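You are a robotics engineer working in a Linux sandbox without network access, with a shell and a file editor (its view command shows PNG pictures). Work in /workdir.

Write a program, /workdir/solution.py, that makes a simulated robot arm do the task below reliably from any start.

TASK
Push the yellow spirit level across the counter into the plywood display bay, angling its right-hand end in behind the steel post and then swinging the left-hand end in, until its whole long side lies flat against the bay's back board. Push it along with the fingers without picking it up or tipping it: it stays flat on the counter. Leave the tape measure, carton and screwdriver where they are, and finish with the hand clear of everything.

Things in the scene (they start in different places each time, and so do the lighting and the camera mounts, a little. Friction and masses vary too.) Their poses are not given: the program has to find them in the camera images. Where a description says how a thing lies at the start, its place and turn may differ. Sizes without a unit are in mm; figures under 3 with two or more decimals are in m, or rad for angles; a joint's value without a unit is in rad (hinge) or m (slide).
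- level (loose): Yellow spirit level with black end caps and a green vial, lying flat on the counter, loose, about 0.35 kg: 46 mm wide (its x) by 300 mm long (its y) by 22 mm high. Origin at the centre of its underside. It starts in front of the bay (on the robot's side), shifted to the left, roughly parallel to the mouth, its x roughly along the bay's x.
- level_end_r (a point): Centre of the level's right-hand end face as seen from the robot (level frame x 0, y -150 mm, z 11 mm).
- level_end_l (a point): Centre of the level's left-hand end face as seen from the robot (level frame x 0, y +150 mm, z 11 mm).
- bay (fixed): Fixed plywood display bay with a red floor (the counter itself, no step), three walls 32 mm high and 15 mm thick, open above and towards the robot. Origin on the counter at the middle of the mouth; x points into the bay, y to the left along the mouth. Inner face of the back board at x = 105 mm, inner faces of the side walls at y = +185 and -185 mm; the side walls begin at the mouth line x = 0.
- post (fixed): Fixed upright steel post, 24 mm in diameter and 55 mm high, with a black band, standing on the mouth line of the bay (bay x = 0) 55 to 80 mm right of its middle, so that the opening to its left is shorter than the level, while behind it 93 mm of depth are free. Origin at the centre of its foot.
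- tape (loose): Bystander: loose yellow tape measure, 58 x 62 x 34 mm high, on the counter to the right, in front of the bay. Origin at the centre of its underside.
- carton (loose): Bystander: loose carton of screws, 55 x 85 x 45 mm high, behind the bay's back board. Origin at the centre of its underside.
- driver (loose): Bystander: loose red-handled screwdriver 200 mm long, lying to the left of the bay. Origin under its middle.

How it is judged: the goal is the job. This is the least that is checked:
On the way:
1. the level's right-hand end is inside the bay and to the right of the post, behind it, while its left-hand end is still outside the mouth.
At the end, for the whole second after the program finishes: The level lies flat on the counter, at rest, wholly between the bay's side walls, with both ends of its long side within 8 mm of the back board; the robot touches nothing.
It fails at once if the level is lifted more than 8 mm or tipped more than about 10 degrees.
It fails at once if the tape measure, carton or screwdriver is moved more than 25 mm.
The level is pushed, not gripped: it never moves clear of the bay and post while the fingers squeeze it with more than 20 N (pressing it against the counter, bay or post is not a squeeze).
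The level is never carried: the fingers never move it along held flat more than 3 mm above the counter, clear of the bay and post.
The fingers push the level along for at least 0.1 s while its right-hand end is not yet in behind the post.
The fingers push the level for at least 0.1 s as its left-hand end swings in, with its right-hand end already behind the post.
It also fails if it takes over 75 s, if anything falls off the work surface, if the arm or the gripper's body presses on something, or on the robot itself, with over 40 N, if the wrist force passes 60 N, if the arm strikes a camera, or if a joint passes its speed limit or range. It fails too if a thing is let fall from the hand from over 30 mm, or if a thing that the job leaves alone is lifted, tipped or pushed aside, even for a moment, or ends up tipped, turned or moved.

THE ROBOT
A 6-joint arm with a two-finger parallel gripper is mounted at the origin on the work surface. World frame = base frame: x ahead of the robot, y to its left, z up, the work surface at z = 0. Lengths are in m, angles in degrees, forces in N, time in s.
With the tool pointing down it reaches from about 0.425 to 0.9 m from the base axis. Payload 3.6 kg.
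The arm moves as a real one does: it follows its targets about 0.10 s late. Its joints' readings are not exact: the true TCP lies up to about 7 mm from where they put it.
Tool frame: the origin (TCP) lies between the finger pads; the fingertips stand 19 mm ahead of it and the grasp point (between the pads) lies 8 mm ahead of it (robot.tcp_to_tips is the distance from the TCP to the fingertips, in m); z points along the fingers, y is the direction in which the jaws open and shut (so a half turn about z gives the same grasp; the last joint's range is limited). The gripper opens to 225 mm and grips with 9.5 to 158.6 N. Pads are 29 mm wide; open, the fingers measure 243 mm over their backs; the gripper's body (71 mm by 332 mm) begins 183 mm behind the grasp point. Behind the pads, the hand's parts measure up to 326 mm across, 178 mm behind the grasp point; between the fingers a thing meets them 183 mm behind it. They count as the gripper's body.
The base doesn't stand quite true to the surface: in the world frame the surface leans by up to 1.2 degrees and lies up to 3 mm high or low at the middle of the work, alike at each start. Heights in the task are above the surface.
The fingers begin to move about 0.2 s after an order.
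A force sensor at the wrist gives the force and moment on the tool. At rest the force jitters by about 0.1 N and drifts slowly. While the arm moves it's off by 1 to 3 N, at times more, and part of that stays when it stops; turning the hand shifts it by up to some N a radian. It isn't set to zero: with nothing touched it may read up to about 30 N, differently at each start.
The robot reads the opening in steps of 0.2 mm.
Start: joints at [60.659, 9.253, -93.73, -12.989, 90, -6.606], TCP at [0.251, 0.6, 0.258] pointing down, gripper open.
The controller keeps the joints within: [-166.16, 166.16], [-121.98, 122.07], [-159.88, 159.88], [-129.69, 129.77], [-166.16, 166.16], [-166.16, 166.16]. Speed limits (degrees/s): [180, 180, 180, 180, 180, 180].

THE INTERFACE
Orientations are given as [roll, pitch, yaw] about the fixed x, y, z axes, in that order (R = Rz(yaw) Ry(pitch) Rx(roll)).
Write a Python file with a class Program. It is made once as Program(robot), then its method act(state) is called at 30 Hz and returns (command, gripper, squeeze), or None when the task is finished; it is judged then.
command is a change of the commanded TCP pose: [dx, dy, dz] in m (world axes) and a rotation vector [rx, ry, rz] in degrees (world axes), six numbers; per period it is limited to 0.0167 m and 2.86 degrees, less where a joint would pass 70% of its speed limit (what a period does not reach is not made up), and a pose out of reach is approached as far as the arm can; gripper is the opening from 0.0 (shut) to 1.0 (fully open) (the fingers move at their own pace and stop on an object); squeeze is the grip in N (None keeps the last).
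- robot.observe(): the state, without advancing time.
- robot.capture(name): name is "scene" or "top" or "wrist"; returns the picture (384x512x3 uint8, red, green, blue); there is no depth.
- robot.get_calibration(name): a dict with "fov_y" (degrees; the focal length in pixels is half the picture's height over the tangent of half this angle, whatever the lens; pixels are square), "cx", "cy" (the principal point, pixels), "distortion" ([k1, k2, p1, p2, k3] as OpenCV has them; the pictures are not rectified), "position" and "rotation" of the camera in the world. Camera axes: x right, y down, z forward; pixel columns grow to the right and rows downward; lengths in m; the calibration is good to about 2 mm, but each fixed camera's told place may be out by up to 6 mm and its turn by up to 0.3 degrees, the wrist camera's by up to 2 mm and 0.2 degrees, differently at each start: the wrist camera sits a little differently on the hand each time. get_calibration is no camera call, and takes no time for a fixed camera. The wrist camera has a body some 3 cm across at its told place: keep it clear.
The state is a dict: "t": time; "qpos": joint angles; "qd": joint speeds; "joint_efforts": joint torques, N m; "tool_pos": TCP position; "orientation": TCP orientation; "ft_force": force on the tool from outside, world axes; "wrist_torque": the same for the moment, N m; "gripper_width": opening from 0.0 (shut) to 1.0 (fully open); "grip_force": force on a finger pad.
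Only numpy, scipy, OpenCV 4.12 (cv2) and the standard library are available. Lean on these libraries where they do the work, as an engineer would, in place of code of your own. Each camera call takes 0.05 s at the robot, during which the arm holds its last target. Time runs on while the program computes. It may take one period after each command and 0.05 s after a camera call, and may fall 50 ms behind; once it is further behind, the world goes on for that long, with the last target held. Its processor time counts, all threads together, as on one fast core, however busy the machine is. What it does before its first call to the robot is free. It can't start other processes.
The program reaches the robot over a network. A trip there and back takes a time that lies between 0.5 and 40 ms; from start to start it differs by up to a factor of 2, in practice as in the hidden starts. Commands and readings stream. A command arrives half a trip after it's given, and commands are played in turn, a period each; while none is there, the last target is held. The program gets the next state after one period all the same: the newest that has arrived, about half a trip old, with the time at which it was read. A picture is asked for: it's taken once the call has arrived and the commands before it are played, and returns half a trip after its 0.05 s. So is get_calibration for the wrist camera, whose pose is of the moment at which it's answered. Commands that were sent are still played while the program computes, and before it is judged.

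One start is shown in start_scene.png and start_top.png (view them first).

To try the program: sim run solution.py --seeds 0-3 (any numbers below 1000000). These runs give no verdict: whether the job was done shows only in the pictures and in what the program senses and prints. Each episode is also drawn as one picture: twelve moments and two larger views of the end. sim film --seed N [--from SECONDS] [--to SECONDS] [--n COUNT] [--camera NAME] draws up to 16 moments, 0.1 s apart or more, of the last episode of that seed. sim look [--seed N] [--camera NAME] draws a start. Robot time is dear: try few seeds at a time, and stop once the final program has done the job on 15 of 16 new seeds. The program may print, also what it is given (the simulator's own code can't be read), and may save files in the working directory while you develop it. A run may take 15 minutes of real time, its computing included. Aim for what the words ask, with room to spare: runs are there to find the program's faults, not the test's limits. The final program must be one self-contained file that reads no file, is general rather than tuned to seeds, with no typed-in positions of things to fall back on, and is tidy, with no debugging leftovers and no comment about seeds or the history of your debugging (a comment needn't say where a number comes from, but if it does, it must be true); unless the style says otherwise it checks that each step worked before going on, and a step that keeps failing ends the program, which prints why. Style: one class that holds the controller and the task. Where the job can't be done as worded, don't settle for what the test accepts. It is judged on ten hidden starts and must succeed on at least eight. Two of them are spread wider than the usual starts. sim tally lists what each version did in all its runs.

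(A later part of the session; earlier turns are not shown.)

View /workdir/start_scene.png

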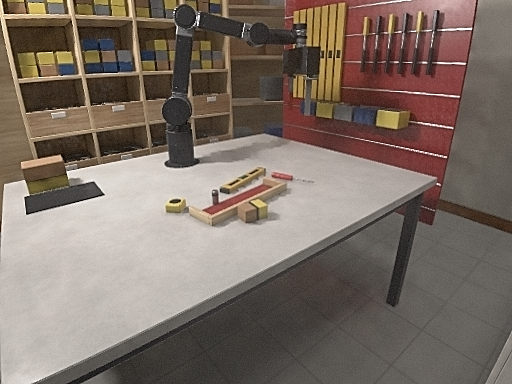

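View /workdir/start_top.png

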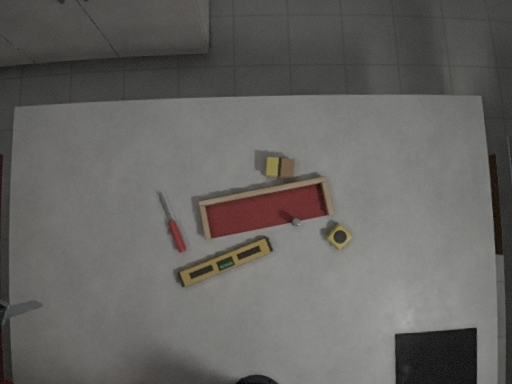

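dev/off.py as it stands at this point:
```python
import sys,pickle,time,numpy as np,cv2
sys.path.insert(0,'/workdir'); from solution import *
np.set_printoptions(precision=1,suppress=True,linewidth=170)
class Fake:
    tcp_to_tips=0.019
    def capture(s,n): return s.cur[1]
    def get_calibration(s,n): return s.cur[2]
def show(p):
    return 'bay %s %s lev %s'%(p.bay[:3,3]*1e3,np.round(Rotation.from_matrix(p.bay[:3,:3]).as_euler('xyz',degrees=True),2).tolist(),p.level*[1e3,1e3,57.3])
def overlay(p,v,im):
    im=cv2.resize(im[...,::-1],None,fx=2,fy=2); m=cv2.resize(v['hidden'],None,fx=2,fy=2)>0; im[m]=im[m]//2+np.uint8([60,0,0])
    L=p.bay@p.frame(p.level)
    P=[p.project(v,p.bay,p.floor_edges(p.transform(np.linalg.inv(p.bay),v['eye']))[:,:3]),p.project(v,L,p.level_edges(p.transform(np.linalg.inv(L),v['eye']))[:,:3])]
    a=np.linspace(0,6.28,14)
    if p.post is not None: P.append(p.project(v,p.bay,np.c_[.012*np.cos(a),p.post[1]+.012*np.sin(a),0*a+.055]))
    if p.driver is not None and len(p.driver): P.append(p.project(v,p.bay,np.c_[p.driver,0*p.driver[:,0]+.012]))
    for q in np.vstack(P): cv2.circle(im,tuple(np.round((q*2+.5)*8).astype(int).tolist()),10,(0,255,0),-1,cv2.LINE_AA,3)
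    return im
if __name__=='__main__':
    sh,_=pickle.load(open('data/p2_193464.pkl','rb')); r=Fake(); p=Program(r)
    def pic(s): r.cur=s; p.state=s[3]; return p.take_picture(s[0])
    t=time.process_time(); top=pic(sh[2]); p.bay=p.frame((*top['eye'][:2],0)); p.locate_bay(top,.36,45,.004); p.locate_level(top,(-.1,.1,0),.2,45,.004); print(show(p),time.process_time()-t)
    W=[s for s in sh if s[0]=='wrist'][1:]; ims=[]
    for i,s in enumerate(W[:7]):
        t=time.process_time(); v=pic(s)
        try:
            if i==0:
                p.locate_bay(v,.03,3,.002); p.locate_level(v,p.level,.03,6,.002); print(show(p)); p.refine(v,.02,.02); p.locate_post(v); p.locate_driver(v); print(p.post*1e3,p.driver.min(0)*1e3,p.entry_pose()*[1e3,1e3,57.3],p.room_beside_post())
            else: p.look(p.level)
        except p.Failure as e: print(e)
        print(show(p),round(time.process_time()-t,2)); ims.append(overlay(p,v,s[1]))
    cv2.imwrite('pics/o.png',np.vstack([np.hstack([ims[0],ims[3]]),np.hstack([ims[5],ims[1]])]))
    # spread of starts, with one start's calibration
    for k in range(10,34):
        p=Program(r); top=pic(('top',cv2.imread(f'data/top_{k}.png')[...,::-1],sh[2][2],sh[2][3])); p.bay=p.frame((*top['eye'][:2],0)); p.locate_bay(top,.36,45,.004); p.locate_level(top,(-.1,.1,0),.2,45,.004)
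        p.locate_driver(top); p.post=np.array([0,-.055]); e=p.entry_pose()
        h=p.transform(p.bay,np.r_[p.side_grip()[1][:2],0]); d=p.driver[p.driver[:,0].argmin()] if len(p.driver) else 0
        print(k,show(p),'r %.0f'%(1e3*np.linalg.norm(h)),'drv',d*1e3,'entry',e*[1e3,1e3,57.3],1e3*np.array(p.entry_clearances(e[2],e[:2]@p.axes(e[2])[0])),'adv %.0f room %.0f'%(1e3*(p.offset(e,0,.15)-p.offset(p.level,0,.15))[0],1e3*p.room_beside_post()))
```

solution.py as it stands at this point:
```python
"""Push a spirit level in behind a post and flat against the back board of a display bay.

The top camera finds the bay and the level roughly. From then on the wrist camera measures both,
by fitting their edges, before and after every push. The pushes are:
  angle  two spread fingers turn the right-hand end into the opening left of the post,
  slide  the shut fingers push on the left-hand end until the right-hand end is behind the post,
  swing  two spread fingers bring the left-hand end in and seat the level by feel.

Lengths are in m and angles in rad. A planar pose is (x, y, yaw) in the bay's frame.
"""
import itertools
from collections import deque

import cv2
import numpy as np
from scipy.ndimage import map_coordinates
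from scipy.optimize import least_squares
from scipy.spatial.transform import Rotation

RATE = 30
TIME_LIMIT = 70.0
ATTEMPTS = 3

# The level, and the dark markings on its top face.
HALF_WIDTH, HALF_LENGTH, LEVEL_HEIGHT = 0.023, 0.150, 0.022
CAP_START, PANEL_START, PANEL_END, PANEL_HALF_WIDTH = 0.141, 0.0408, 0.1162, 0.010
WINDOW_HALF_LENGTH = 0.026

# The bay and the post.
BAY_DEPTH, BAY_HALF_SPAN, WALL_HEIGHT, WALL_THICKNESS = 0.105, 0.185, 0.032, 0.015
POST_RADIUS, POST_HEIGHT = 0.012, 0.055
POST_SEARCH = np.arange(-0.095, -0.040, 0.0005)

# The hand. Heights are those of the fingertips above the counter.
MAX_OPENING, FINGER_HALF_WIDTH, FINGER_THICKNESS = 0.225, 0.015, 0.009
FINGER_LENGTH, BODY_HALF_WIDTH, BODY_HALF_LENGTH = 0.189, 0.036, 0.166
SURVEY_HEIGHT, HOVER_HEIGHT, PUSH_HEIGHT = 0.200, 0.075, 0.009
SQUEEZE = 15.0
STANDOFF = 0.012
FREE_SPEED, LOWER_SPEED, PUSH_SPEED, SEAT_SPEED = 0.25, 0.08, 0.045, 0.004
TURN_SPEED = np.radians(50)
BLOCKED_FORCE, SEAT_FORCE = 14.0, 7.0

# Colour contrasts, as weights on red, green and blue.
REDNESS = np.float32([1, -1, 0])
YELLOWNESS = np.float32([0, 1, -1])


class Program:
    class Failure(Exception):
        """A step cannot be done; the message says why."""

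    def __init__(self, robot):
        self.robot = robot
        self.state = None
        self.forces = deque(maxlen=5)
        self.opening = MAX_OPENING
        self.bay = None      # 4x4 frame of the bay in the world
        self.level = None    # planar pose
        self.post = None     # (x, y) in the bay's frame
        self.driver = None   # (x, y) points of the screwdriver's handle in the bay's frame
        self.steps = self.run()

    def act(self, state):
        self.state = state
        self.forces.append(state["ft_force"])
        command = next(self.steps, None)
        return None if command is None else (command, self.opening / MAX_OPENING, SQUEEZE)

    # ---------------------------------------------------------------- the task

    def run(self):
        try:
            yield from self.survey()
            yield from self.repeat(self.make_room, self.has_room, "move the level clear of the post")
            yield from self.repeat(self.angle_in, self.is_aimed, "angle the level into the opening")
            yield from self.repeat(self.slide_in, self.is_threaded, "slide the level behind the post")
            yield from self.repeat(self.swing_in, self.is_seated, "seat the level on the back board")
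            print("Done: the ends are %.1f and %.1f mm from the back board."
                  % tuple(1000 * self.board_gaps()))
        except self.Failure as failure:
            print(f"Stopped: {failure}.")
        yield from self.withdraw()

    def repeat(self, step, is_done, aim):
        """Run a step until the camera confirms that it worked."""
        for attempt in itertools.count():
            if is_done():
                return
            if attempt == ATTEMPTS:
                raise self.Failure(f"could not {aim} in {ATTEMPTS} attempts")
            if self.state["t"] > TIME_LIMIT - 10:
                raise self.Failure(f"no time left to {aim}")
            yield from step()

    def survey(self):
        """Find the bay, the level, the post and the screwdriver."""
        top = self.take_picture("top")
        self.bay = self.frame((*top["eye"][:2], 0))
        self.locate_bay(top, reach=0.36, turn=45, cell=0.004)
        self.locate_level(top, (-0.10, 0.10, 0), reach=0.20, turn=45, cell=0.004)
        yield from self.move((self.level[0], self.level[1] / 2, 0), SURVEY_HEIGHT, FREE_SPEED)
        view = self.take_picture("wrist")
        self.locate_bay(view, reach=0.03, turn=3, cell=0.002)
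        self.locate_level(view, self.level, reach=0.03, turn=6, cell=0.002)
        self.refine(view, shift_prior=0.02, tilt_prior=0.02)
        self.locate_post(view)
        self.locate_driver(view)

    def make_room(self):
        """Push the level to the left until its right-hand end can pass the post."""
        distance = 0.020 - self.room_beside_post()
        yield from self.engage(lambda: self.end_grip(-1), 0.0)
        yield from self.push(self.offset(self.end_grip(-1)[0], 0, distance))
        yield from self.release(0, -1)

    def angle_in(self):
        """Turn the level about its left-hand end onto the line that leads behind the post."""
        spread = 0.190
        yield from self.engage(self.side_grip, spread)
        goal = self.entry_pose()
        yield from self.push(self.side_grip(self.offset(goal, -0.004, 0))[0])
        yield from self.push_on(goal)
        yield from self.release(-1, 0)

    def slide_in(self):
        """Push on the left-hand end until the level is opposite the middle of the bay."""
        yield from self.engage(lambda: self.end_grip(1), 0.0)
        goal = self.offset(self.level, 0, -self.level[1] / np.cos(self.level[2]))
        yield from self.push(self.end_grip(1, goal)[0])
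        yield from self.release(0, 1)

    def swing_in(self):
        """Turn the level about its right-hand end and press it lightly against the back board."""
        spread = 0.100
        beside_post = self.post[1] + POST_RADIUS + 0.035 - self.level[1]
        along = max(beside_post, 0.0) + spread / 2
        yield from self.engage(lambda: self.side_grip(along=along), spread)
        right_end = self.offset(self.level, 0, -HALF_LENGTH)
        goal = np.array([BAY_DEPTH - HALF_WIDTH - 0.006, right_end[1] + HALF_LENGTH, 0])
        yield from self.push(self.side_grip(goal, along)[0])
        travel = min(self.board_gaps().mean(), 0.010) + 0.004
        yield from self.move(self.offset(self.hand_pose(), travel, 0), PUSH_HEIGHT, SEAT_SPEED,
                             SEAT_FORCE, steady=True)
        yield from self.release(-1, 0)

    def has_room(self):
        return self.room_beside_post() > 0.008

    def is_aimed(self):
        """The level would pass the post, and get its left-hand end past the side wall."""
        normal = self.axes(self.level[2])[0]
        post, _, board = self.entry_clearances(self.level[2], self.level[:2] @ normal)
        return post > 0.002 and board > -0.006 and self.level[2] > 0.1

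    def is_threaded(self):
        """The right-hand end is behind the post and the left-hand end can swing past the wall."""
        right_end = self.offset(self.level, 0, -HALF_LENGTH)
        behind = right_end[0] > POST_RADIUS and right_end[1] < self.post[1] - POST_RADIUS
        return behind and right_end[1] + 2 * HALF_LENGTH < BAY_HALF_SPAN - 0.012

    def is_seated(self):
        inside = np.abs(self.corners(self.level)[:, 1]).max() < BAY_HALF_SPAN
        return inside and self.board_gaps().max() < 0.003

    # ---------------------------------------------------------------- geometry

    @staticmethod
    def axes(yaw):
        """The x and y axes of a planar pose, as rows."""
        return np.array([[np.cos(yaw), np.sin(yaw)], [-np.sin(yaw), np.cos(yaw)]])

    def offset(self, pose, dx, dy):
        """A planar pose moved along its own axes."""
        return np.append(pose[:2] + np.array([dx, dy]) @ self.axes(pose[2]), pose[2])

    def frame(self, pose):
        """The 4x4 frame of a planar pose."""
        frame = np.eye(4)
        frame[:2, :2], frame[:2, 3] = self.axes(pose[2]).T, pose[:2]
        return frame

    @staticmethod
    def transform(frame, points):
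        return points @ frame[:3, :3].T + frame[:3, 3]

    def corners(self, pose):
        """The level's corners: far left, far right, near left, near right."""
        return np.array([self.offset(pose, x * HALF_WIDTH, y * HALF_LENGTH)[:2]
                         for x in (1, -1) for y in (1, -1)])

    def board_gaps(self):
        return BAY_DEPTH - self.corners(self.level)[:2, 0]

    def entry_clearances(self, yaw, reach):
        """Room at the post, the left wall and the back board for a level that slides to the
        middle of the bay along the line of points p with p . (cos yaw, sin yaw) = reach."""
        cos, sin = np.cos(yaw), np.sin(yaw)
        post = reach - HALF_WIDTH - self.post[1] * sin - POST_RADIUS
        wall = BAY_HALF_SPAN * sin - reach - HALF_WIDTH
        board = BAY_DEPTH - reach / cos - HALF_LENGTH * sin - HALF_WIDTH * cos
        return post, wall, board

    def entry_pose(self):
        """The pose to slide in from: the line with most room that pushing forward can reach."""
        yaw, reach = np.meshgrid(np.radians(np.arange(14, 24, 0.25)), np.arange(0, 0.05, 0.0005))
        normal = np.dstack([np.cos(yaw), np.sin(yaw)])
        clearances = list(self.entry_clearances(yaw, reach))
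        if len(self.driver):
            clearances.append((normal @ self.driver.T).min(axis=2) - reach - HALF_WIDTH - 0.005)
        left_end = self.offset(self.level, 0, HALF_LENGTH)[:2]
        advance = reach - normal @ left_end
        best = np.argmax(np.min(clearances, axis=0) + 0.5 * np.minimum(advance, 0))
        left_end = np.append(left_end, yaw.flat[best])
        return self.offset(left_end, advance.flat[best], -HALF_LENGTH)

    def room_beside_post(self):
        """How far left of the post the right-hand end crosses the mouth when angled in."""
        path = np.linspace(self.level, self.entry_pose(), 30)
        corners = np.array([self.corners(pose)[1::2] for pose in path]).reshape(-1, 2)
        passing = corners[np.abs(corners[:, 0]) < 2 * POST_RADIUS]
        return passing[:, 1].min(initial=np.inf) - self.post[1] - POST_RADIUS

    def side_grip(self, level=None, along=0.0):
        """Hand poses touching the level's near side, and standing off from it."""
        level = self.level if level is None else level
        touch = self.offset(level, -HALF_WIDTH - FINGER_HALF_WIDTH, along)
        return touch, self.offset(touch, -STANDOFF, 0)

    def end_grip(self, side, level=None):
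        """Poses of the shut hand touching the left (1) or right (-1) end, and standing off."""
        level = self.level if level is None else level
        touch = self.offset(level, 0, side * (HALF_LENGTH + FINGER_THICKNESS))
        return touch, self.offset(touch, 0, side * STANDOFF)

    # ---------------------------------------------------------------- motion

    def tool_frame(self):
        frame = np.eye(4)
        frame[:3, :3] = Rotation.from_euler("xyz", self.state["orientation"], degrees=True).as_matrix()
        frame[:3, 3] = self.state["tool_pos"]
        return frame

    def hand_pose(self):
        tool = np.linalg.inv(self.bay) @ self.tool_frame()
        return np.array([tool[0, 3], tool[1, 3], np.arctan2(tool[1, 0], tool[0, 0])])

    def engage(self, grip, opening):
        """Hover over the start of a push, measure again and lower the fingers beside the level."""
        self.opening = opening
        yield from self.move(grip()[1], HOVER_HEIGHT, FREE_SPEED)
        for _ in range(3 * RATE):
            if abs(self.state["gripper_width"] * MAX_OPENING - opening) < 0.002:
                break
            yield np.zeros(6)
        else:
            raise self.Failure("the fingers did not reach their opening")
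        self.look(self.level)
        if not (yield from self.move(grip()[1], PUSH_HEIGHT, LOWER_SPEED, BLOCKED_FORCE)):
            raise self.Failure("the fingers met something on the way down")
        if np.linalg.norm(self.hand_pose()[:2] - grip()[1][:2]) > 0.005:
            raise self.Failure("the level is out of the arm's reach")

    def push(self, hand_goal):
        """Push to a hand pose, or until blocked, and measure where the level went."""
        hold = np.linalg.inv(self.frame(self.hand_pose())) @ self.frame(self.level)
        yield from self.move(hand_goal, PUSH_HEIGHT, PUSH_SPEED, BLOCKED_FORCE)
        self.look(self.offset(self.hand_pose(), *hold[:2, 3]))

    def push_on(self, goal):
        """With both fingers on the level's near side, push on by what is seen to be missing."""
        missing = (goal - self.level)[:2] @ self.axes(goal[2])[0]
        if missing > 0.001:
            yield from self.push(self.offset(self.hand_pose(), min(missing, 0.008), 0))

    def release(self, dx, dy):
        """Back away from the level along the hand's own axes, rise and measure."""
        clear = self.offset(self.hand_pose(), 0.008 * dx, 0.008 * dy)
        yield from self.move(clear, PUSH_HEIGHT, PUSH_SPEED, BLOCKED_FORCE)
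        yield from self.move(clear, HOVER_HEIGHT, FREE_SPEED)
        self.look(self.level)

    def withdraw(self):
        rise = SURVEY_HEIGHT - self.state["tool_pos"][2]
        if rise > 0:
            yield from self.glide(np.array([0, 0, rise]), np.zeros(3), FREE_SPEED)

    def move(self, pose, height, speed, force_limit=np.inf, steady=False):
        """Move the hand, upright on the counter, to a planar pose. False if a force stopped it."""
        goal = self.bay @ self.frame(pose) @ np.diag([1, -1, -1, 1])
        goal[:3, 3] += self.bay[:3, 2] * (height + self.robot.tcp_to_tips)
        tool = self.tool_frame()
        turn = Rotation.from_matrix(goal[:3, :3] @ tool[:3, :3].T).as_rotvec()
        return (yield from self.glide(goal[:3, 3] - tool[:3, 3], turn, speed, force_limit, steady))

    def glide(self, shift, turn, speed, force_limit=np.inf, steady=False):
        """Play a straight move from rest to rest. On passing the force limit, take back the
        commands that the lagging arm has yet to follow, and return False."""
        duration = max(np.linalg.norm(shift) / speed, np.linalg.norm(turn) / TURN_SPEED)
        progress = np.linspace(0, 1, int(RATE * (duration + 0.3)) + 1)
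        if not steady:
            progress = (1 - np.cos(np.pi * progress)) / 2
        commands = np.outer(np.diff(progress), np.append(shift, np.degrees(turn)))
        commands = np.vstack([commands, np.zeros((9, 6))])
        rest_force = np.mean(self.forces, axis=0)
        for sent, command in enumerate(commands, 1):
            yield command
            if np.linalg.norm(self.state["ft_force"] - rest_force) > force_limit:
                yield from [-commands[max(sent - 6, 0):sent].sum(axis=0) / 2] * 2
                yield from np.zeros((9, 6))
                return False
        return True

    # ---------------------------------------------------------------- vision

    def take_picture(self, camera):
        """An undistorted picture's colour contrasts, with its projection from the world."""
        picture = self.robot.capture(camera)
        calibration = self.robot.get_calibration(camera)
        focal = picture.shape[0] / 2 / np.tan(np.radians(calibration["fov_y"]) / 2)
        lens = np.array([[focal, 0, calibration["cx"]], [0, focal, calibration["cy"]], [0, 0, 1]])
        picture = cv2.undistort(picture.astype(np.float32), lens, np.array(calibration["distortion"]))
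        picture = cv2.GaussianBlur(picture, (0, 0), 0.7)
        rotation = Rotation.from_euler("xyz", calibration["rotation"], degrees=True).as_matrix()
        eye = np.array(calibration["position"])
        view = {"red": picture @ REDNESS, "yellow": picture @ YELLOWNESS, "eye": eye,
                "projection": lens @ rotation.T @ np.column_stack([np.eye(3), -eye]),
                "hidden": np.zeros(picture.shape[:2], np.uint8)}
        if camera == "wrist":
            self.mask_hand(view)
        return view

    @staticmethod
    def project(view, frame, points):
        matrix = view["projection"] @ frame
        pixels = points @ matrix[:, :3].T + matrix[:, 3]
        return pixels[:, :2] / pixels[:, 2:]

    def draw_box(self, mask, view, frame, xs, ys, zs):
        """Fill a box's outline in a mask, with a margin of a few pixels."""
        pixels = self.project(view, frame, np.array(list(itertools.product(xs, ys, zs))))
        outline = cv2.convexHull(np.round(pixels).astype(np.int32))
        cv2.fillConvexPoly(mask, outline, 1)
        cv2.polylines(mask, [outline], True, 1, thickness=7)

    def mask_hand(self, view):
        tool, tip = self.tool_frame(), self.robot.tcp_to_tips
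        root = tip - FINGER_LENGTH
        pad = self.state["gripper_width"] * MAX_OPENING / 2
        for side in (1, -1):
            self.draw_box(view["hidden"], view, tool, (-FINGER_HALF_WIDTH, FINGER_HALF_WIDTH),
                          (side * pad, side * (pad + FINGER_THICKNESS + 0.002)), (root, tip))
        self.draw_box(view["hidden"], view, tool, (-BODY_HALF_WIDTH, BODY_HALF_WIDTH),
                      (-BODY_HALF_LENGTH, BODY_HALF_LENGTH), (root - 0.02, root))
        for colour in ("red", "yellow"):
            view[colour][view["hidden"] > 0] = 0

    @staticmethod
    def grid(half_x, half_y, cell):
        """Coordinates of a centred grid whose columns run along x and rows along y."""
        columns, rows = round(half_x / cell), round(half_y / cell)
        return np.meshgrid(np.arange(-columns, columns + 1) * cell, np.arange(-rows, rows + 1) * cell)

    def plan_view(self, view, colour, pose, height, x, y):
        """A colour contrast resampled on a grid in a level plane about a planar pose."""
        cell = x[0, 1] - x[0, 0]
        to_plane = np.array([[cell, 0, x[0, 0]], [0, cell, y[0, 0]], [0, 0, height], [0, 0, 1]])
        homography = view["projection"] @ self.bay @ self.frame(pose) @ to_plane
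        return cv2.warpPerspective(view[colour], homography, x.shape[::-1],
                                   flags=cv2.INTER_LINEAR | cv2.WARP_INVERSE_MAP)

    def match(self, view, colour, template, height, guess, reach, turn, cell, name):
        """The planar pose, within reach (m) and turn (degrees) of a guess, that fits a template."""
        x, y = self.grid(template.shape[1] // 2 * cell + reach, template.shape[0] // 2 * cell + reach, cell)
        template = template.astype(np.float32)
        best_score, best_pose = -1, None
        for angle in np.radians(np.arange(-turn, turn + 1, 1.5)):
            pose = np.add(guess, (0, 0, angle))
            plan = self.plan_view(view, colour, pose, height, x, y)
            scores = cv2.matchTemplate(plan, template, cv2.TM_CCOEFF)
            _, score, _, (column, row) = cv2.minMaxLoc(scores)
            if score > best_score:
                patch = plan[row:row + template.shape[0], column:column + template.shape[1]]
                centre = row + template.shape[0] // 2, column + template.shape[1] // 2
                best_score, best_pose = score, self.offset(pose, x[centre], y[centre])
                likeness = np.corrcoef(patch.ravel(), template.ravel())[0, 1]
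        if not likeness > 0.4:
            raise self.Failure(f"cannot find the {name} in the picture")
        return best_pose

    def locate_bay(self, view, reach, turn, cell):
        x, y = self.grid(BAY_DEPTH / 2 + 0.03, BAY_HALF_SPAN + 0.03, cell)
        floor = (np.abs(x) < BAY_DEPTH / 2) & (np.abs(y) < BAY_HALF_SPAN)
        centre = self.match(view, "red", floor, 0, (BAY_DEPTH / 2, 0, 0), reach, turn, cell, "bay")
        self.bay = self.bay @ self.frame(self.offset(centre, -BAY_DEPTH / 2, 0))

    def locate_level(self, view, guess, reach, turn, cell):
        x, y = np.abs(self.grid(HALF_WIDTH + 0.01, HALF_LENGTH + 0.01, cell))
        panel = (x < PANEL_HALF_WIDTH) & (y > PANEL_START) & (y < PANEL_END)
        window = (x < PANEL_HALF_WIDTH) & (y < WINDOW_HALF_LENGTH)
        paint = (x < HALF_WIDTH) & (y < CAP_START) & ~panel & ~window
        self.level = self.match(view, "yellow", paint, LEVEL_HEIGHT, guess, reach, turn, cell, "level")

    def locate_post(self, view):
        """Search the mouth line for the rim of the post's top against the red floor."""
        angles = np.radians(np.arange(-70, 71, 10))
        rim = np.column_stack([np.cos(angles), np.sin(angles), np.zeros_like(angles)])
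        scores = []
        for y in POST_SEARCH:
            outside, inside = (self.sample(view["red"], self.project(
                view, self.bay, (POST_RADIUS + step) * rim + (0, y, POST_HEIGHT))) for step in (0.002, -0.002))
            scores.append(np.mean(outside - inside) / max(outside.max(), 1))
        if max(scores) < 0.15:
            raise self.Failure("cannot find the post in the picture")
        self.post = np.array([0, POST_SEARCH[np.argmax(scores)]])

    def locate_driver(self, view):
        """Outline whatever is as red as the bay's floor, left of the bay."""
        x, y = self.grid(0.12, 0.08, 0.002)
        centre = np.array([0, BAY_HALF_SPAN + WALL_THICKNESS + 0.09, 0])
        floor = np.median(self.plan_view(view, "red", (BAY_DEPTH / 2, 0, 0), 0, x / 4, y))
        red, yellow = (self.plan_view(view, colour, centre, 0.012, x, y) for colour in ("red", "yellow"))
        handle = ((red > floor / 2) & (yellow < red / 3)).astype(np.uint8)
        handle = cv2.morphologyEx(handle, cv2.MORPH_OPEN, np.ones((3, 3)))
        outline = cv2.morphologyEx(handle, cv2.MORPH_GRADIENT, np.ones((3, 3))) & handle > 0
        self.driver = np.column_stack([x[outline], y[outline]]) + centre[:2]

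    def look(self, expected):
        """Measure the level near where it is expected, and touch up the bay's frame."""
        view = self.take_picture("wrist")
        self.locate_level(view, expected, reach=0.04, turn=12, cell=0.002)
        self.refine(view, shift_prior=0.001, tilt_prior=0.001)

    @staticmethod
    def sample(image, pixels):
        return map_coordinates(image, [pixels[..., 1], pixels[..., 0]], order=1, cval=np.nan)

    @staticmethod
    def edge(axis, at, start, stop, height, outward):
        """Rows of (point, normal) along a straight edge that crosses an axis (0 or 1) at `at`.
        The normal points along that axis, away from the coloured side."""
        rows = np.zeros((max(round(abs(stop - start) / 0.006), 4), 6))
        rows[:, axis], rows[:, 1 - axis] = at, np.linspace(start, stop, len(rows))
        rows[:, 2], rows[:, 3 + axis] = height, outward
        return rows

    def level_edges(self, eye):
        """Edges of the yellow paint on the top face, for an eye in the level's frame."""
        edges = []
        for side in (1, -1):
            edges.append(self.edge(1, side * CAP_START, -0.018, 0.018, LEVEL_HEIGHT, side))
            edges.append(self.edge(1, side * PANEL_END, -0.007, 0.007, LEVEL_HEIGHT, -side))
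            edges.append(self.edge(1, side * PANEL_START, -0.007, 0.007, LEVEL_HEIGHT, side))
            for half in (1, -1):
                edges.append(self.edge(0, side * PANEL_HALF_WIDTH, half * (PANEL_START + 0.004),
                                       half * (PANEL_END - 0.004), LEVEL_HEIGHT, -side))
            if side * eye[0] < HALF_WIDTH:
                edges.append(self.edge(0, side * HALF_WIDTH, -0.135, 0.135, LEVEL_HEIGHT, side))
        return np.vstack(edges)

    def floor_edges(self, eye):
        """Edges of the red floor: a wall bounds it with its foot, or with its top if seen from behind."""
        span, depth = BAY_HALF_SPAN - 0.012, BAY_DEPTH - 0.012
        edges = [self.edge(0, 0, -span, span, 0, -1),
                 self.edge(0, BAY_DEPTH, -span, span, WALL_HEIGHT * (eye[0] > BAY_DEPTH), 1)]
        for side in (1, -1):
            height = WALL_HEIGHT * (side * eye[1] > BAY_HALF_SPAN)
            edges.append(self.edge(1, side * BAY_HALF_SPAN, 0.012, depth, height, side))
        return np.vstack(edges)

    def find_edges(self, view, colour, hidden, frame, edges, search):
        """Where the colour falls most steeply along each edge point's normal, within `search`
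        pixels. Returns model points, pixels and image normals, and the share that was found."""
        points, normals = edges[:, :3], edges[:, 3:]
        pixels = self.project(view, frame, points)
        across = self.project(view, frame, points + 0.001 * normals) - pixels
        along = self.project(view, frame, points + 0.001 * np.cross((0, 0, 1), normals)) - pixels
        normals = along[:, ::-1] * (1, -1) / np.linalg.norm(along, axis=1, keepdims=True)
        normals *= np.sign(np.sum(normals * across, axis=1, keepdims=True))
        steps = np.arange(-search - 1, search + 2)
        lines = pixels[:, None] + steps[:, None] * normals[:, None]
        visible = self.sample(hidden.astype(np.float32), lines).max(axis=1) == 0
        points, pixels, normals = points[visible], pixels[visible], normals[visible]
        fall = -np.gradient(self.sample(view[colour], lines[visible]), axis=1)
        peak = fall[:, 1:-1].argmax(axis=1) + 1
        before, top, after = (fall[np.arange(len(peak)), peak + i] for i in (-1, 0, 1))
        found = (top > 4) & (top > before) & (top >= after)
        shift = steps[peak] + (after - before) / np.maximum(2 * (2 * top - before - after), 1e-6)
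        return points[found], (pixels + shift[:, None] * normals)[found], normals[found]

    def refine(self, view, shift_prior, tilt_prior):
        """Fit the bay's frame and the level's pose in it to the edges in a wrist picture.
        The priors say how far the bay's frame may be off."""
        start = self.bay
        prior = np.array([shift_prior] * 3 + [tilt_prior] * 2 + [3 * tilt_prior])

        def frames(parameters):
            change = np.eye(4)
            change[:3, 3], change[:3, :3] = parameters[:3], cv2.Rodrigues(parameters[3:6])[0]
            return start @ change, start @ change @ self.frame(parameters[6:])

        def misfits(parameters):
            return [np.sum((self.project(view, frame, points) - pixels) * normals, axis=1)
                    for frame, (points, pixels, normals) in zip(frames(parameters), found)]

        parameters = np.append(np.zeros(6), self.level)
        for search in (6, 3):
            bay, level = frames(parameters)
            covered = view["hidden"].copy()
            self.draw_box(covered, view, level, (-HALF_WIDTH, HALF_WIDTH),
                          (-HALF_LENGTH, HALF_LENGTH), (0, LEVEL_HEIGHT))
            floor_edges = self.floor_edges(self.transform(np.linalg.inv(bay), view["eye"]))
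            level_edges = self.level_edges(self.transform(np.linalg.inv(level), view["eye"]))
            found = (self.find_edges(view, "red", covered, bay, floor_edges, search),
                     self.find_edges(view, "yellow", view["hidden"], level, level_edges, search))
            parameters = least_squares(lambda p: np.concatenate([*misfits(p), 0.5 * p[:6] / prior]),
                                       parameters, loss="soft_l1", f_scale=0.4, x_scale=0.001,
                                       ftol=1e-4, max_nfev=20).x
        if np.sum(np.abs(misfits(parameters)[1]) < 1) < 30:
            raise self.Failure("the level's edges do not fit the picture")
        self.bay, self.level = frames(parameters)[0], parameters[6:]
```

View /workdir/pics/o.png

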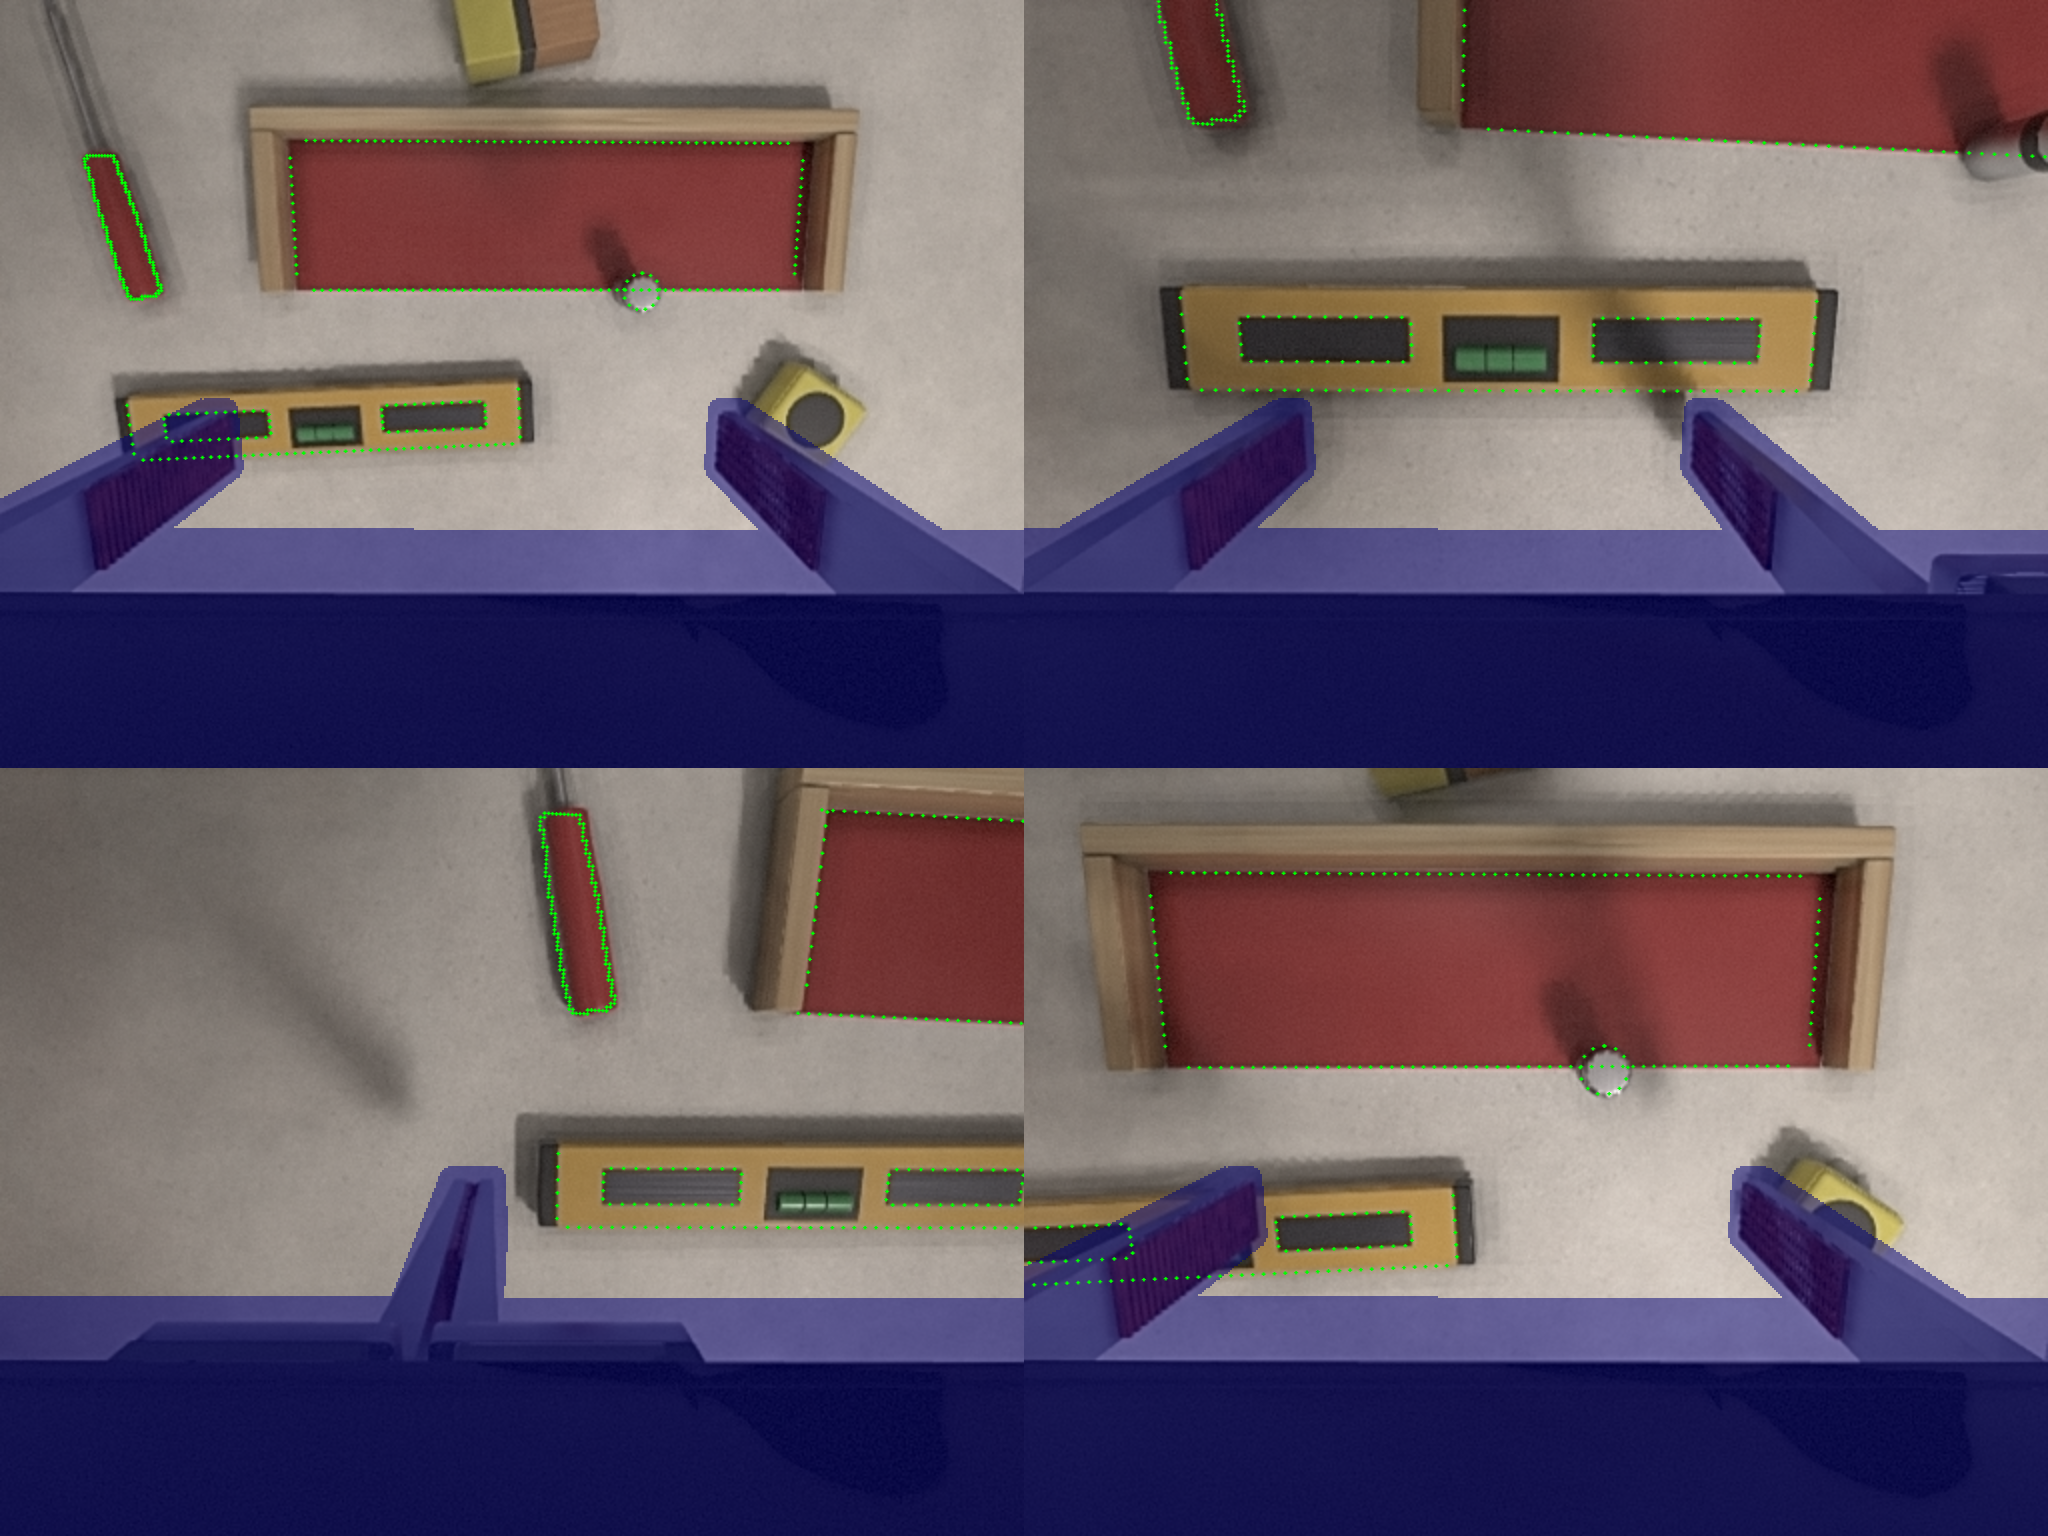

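```bash
cd /workdir; python3 - <<'E'
s=open('solution.py').read()
s=s.replace('''# Colour contrasts, as weights on red, green and blue.
REDNESS = np.float32([1, -1, 0])
YELLOWNESS = np.float32([0, 1, -1])
''','''# Colour contrasts, as weights on red, green and blue.
REDNESS = np.float32([1, -2, 1])
WOODNESS = np.float32([1, 0, -1])
YELLOWNESS = np.float32([0, 1, -1])
''')
s=s.replace('''        view = {"red": picture @ REDNESS, "yellow": picture @ YELLOWNESS, "eye": eye,
''','''        unshade = 100 / (picture.mean(axis=2) + 10)
        view = {"red": picture @ REDNESS * unshade, "wood": picture @ WOODNESS * unshade,
                "yellow": picture @ YELLOWNESS, "eye": eye,
''')
s=s.replace('for colour in ("red", "yellow"):\n            view[colour]','for colour in ("red", "wood", "yellow"):\n            view[colour]')
s=s.replace('''    def find_edges(''','''    def wall_edges(self, eye):
        """The walls' outer outline: the top edge, or the foot where the outer face is seen."""
        span, depth = BAY_HALF_SPAN + WALL_THICKNESS, BAY_DEPTH + WALL_THICKNESS
        edges = [self.edge(0, depth, -BAY_HALF_SPAN, BAY_HALF_SPAN, WALL_HEIGHT * (eye[0] < depth), 1)]
        for side in (1, -1):
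            height = WALL_HEIGHT * (side * eye[1] < span)
            edges.append(self.edge(1, side * span, 0.008, depth - 0.008, height, side))
        return np.vstack(edges)

    def find_edges(''')
s=s.replace('''            return start @ change, start @ change @ self.frame(parameters[6:])
''','''            bay = start @ change
            return bay @ self.frame(parameters[6:]), bay, bay
''')
s=s.replace("bay, level = frames(parameters)","level, bay, _ = frames(parameters)")
s=s.replace('''            floor_edges = self.floor_edges(self.transform(np.linalg.inv(bay), view["eye"]))
            level_edges = self.level_edges(self.transform(np.linalg.inv(level), view["eye"]))
            found = (self.find_edges(view, "red", covered, bay, floor_edges, search),
                     self.find_edges(view, "yellow", view["hidden"], level, level_edges, search))
''','''            found = (self.find_edges(view, "yellow", view["hidden"], level, self.level_edges, search),
                     self.find_edges(view, "red", covered, bay, self.floor_edges, search),
                     self.find_edges(view, "wood", covered, bay, self.wall_edges, search))
''')
s=s.replace('''frame, edges, search):
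        """Where the colour falls most steeply along each edge point's normal, within `search`
        pixels. Returns model points, pixels and image normals, and the share that was found."""
        points, normals = edges[:, :3], edges[:, 3:]
''','''frame, model, search):
        """Where the colour falls most steeply across a model's edges, within `search` pixels.
        Returns the model points that were found, their pixels and their normals in the picture."""
        points, normals = np.hsplit(model(self.transform(np.linalg.inv(frame), view["eye"])), 2)
''')
s=s.replace("misfits(parameters)[1]","misfits(parameters)[0]").replace("= frames(parameters)[0], parameters[6:]","= frames(parameters)[1], parameters[6:]")
s=s.replace("top > 4)","top > 3)")
open('solution.py','w').write(s)
E
cat > dev/res.py <<'E'
import sys; sys.path.insert(0,'/workdir/dev'); from off import *
def resid(p,v):
    L=p.bay@p.frame(p.level); out=[]
    cov=v['hidden'].copy(); p.draw_box(cov,v,L,(-HALF_WIDTH, HALF_WIDTH),(-HALF_LENGTH, HALF_LENGTH), (0, LEVEL_HEIGHT))
    for c,F,m,h in (('yellow',L,p.level_edges,v['hidden']),('red',p.bay,p.floor_edges,cov),('wood',p.bay,p.wall_edges,cov)):
        E=m(p.transform(np.linalg.inv(F),v['eye'])); ax=(E[:,4]!=0).astype(int); key=np.c_[ax,np.round(1e3*E[np.arange(len(E)),ax])]
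        o=c[0].upper()+': '
        for k in np.unique(key,axis=0):
            e=E[(key==k).all(1)]; P,q,n=p.find_edges(v,c,h,F,lambda _:e,3)
            if len(P): o+='%s%d:%+.2f(%d) '%('xy'[int(k[0])],k[1],np.median(((q-p.project(v,F,P))*n).sum(1)),len(P))
        out.append(o)
    return '\n    '.join(out)
if __name__=='__main__':
    sh,_=pickle.load(open('data/p2_193464.pkl','rb')); r=Fake(); p=Program(r)
    def pic(s): r.cur=s; p.state=s[3]; return p.take_picture(s[0])
    top=pic(sh[2]); p.bay=p.frame((*top['eye'][:2],0)); p.locate_bay(top,.36,45,.004); p.locate_level(top,(-.1,.1,0),.2,45,.004)
    W=[s for s in sh if s[0]=='wrist'][1:]
    for i,s in enumerate(W[:7]):
        v=pic(s)
        if i==0: p.locate_bay(v,.03,3,.002)
        p.locate_level(v,p.level,.03,6,.002); p.refine(v,.02,.02); L=p.bay@p.frame(p.level)
        print(show(p),L[:3,3]*1e3,'\n   ',resid(p,v))
E
export OMP_NUM_THREADS=1 OPENBLAS_NUM_THREADS=1; python3 dev/res.py; python3 dev/off.py | head -12
```

```text
bay [ 596.7 -143.    -7.6] [-0.45, 3.59, -12.01] lev [-94.5 160.5   3. ] [537.8  33.7  -2.9] 
    Y: x-23:-0.43(32) x-10:-0.01(14) x10:+0.62(14) y-141:-0.21(6) y-116:+0.26(4) y-41:+0.53(4) y41:-0.32(4) y141:+0.08(3) 
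    R: x0:-0.28(53) x105:-0.55(58) y-185:+0.05(14) y185:-0.18(14) 
    W: x120:+0.19(55) y-200:+0.22(17) y200:+1.10(17) 
bay [ 597.1 -143.3   -8.8] [0.4, 1.82, -11.76] lev [-93.3 162.6   2.6] [539.   34.9  -4.7] 
    Y: x-23:-0.54(20) x-10:-0.12(11) x10:+0.56(16) y-141:-0.02(6) y-116:+0.09(4) y-41:+0.23(2) 
    R: x0:-0.51(53) x105:-0.51(58) y-185:+0.31(14) y185:+0.34(14) 
    W: x120:+0.03(60) y-200:+0.09(17) y200:+0.26(17) 
bay [ 597.1 -145.9   -6.9] [0.64, -0.75, -11.74] lev [-92.9 163.2   2.2] [539.3  32.7  -6.3] 
    Y: x-23:-0.19(45) x-10:-0.01(22) x10:+0.20(22) y-141:+0.02(6) y-116:+0.02(4) y-41:+0.21(4) y41:+0.06(4) y116:-0.12(4) y141:+0.04(6) 
    R: x0:+0.02(41) y185:-0.08(10) 
    W: y200:+0.08(8) 
bay [ 597.2 -146.2   -6.4] [0.75, -1.05, -11.67] lev [-92.4 163.8   2.2] [539.8  32.9  -6. ] 
    Y: x-23:-0.21(41) x-10:-0.06(22) x10:+0.12(22) y-141:-0.00(6) y-116:-0.08(4) y-41:+0.12(4) y41:+0.10(4) y116:-0.22(4) y141:-0.13(6) 
    R: x0:+0.02(37) y185:+0.00(7) 
    W: y200:+0.00(5) 
bay [ 597.  -145.9   -5.6] [0.68, -1.46, -11.74] lev [-92.5 163.2   2.3] [539.7  32.7  -6. ] 
    Y: x-23:-0.11(45) x-10:+0.06(22) x10:+0.21(22) y-141:-0.03(6) y-116:-0.09(4) y-41:+0.01(4) y41:+0.14(4) y116:-0.10(4) y141:-0.06(6) 
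    R: x0:-0.03(41) y185:+0.16(10) 
    W: y200:-0.02(8) 
bay [ 596.  -148.6   -9.2] [0.07, 1.4, -12.0] lev [-95.  162.8   2.6] [537.   30.3  -6.7] 
    Y: x-23:-0.33(42) x-10:-0.11(22) x10:+0.19(22) y-41:+0.53(4) y41:-0.20(4) y116:-0.12(4) y141:+0.29(6) 
    R: x0:-0.12(21) x105:-0.10(17) y185:-0.04(14) 
    W: y200:+0.07(17) 
bay [ 600.3 -145.2  -13.4] [1.36, 1.09, -11.82] lev [-95.2 162.9   2.2] [540.6  33.7  -7.7] 
    Y: x-23:-0.07(26) x-10:+0.22(11) x10:-0.11(11) x23:-0.16(26) y41:-0.21(4) y116:-0.05(4) y141:+0.08(6) 
    R: x0:+0.05(7) x105:-0.06(6) y185:-0.07(13) 
    W: x120:+0.00(6) y200:+0.17(12) 
bay [ 594.6 -150.9    0. ] [0.0, 0.0, -12.0] lev [-91.4 164.5   3. ] 0.106995962
bay [ 595.8 -145.     0. ] [0.0, 0.0, -12.0] lev [-91.3 162.5   1.5]
[  0.  -55.5] [ -6. 278.] [-30.7 176.   18.3] 0.06610324278491812
bay [ 596.7 -143.    -7.6] [-0.45, 3.59, -12.01] lev [-94.5 160.5   3. ] 0.06
bay [ 597.3 -142.1   -7.9] [-0.29, 2.54, -11.94] lev [-93.8 160.6   3. ] 0.06
bay [ 597.7 -145.2   -9.9] [-0.25, 2.53, -11.87] lev [-95.2 162.3   2.4] 0.06
bay [ 597.9 -145.4   -9.8] [-0.09, 2.52, -11.82] lev [-94.7 162.9   2.4] 0.05
bay [ 597.9 -145.1  -10.2] [-0.07, 2.51, -11.84] lev [-95.1 162.2   2.4] 0.05
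bay [ 596.1 -148.9   -8.8] [-0.07, 2.19, -12.06] lev [-95.3 163.2   2.6] 0.05
bay [ 599.5 -145.4   -7.4] [-0.04, 2.15, -12.01] lev [-95.5 162.5   2.3] 0.05
10 bay [ 579.2 -184.4    0. ] [0.0, 0.0, -12.0] lev [-80.2 137.7  13.5] r 481 drv [  6. 268.] entry [-23.5 155.8  18.3] [8.7 8.4 8.3] adv 45 room 40
11 bay [ 594.6 -150.9    0. ] [0.0, 0.0, -12.0] lev [-91.4 164.5   3. ] r 491 drv [ -2. 290.] entry [-31.1 178.9  18.3] [8.7 8.4 8.3] adv 21 room 68
```

```bash
cd /workdir; python3 - <<'E'
import cv2,numpy as np,pickle
np.set_printoptions(precision=0,suppress=True,linewidth=220)
sh,_=pickle.load(open('data/p2_193464.pkl','rb')); W=[s for s in sh if s[0]=='wrist']
def pr(a,n):
    y=cv2.cvtColor(a[None].astype(np.float32),cv2.COLOR_RGB2YCrCb)[0]; print(n); print(a.T); print(y[:,0]); print(y[:,1]); print(y[:,2])
im=W[1][1].astype(float)
pr(im[138:152,200:260].mean(1),'mouth')
pr(im[48:76,170:210].mean(1),'back')
pr(im[95:100,122:152].mean(0),'left')
pr(im[95:100,398:430].mean(0),'right')
pr(im[186:226,215:222].mean(1),'level')
E
```

```text
mouth
[[125. 126. 126. 125. 119. 106. 105. 178. 193. 181. 175. 174. 174. 173.]
 [ 56.  57.  57.  57.  54.  48.  58. 144. 171. 167. 164. 165. 165. 164.]
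 [ 55.  56.  56.  56.  53.  46.  55. 140. 165. 160. 157. 158. 158. 157.]]
[ 77.  77.  77.  77.  74.  65.  72. 154. 177. 170. 166. 167. 167. 166.]
[35. 35. 35. 35. 33. 29. 24. 18. 12.  8.  6.  6.  5.  5.]
[-12. -12. -12. -12. -11. -10.  -9.  -8.  -6.  -5.  -5.  -5.  -5.  -5.]
back
[[100. 100.  99.  97.  96. 113. 148. 163. 157. 158. 163. 163. 161. 161. 160. 159. 149. 134. 130. 128. 133. 115.  81.  93. 104. 108. 107. 108.]
 [ 95.  94.  93.  89.  86.  99. 131. 144. 137. 137. 142. 142. 139. 139. 136. 135. 122. 106. 101.  98. 101.  78.  39.  44.  51.  52.  50.  49.]
 [ 90.  89.  86.  81.  74.  83. 111. 120. 111. 110. 115. 115. 112. 112. 110. 109.  98.  83.  81.  80.  87.  68.  32.  40.  48.  50.  48.  48.]]
[ 96.  96.  94.  90.  87. 102. 134. 147. 140. 140. 145. 145. 143. 143. 140. 139. 128. 112. 107. 105. 109.  88.  51.  58.  67.  69.  67.  66.]
[ 4.  4.  4.  5.  7.  9. 11. 12. 13. 13. 13. 13. 13. 14. 14. 15. 16. 16. 17. 17. 18. 20. 22. 25. 27. 28. 29. 30.]
[ -3.  -3.  -4.  -5.  -7. -10. -13. -15. -16. -16. -17. -17. -17. -17. -17. -17. -16. -16. -15. -13. -12. -11. -10. -10. -10. -10. -10. -10.]
left
[[126. 108.  98.  98.  96. 120. 136. 145. 150. 146. 145. 144. 146. 146. 149. 149. 132. 118. 116. 119. 113. 105. 118.  94.  81.  93. 100. 105. 103. 109.]
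 [119. 101.  90.  89.  84. 105. 118. 124. 128. 123. 123. 122. 123. 122. 126. 125. 106.  91.  89.  92.  86.  76.  86.  56.  35.  41.  44.  46.  43.  48.]
 [113.  94.  83.  80.  71.  88.  97. 100. 103.  97.  97.  96.  97.  96. 100. 100.  83.  69.  69.  73.  68.  61.  74.  48.  29.  37.  41.  44.  41.  46.]]
[121. 102.  91.  91.  86. 107. 121. 128. 132. 127. 127. 126. 127. 126. 130. 129. 111.  96.  95.  98.  92.  83.  94.  67.  48.  56.  60.  64.  61.  66.]
[ 4.  5.  5.  6.  8.  9. 11. 13. 13. 14. 14. 14. 14. 14. 14. 15. 15. 16. 16. 16. 16. 16. 18. 20. 24. 27. 29. 30. 31. 32.]
[ -4.  -4.  -4.  -6.  -8. -11. -13. -15. -16. -16. -16. -17. -17. -16. -16. -16. -16. -15. -14. -14. -13. -12. -11. -10. -10. -10. -10. -11. -11. -11.]
right
[[ 99.  88.  74.  62.  57.  50.  51.  74.  73.  78.  83.  87.  94.  99. 101.  89.  90. 124. 153. 161. 161. 161. 167. 167. 160. 152. 144. 144. 163. 170. 168. 169.]
 [ 44.  38.  29.  23.  22.  19.  22.  48.  47.  52.  55.  58.  64.  69.  70.  59.  62.  97. 128. 137. 138. 138. 144. 144. 137. 129. 123. 127. 149. 159. 158. 160.]
 [ 43.  37.  27.  20.  19.  15.  16.  39.  37.  39.  41.  43.  48.  52.  53.  40.  42.  75. 103. 111. 110. 110. 116. 115. 109. 103. 100. 107. 134. 147. 149. 152.]]
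[ 61.  53.  42.  34.  32.  28.  30.  54.  54.  58.  61.  65.  71.  76.  77.  66.  68. 103. 133. 141. 142. 141. 148. 147. 141. 133. 127. 130. 151. 161. 160. 162.]
[28. 26. 23. 20. 18. 17. 15. 14. 14. 15. 16. 16. 17. 17. 17. 17. 16. 16. 15. 15. 14. 14. 14. 14. 14. 14. 13. 11.  9.  7.  6.  6.]
[-10.  -9.  -8.  -7.  -7.  -7.  -7.  -8.  -9. -10. -11. -12. -13. -13. -13. -14. -14. -15. -16. -17. -17. -17. -18. -18. -17. -17. -15. -12.  -9.  -7.  -6.  -5.]
level
[[ 93.  86.  80.  82.  80.  84.  95. 149. 175. 176. 174. 174. 174. 177. 175. 135.  82.  66.  67.  68.  70.  68.  67.  69.  66.  67.  66.  66.  81. 149. 176. 171. 171. 171. 169. 167. 164. 157. 152. 150.]
 [ 86.  80.  73.  73.  68.  67.  73. 122. 144. 142. 139. 139. 139. 144. 147. 113.  66.  57.  62.  65.  67.  66.  64.  66.  64.  64.  60.  56.  65. 126. 147. 139. 136. 136. 135. 135. 136. 134. 135. 138.]
 [ 80.  73.  66.  63.  55.  47.  43.  82.  95.  88.  82.  81.  83.  92. 103.  80.  46.  47.  60.  66.  70.  69.  67.  69.  66.  65.  58.  47.  44.  92. 102.  85.  80.  78.  79.  84.  94. 103. 113. 123.]]
[ 88.  81.  74.  74.  70.  70.  76. 126. 148. 146. 143. 143. 143. 148. 150. 116.  69.  58.  63.  66.  68.  67.  65.  67.  65.  65.  61.  58.  68. 129. 151. 142. 140. 140. 139. 139. 140. 137. 138. 140.]
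[ 4.  4.  5.  6.  8. 10. 14. 17. 20. 22. 23. 23. 22. 21. 18. 14. 10.  6.  3.  2.  2.  2.  2.  1.  2.  2.  4.  6. 10. 15. 19. 21. 22. 23. 22. 21. 18. 14. 11.  8.]
[ -4.  -4.  -4.  -6.  -8. -13. -18. -24. -29. -32. -34. -34. -34. -31. -26. -19. -12.  -6.  -1.   1.   1.   2.   2.   2.   1.   1.  -1.  -6. -13. -20. -27. -32. -34. -34. -33. -30. -25. -19. -13.  -9.]
```

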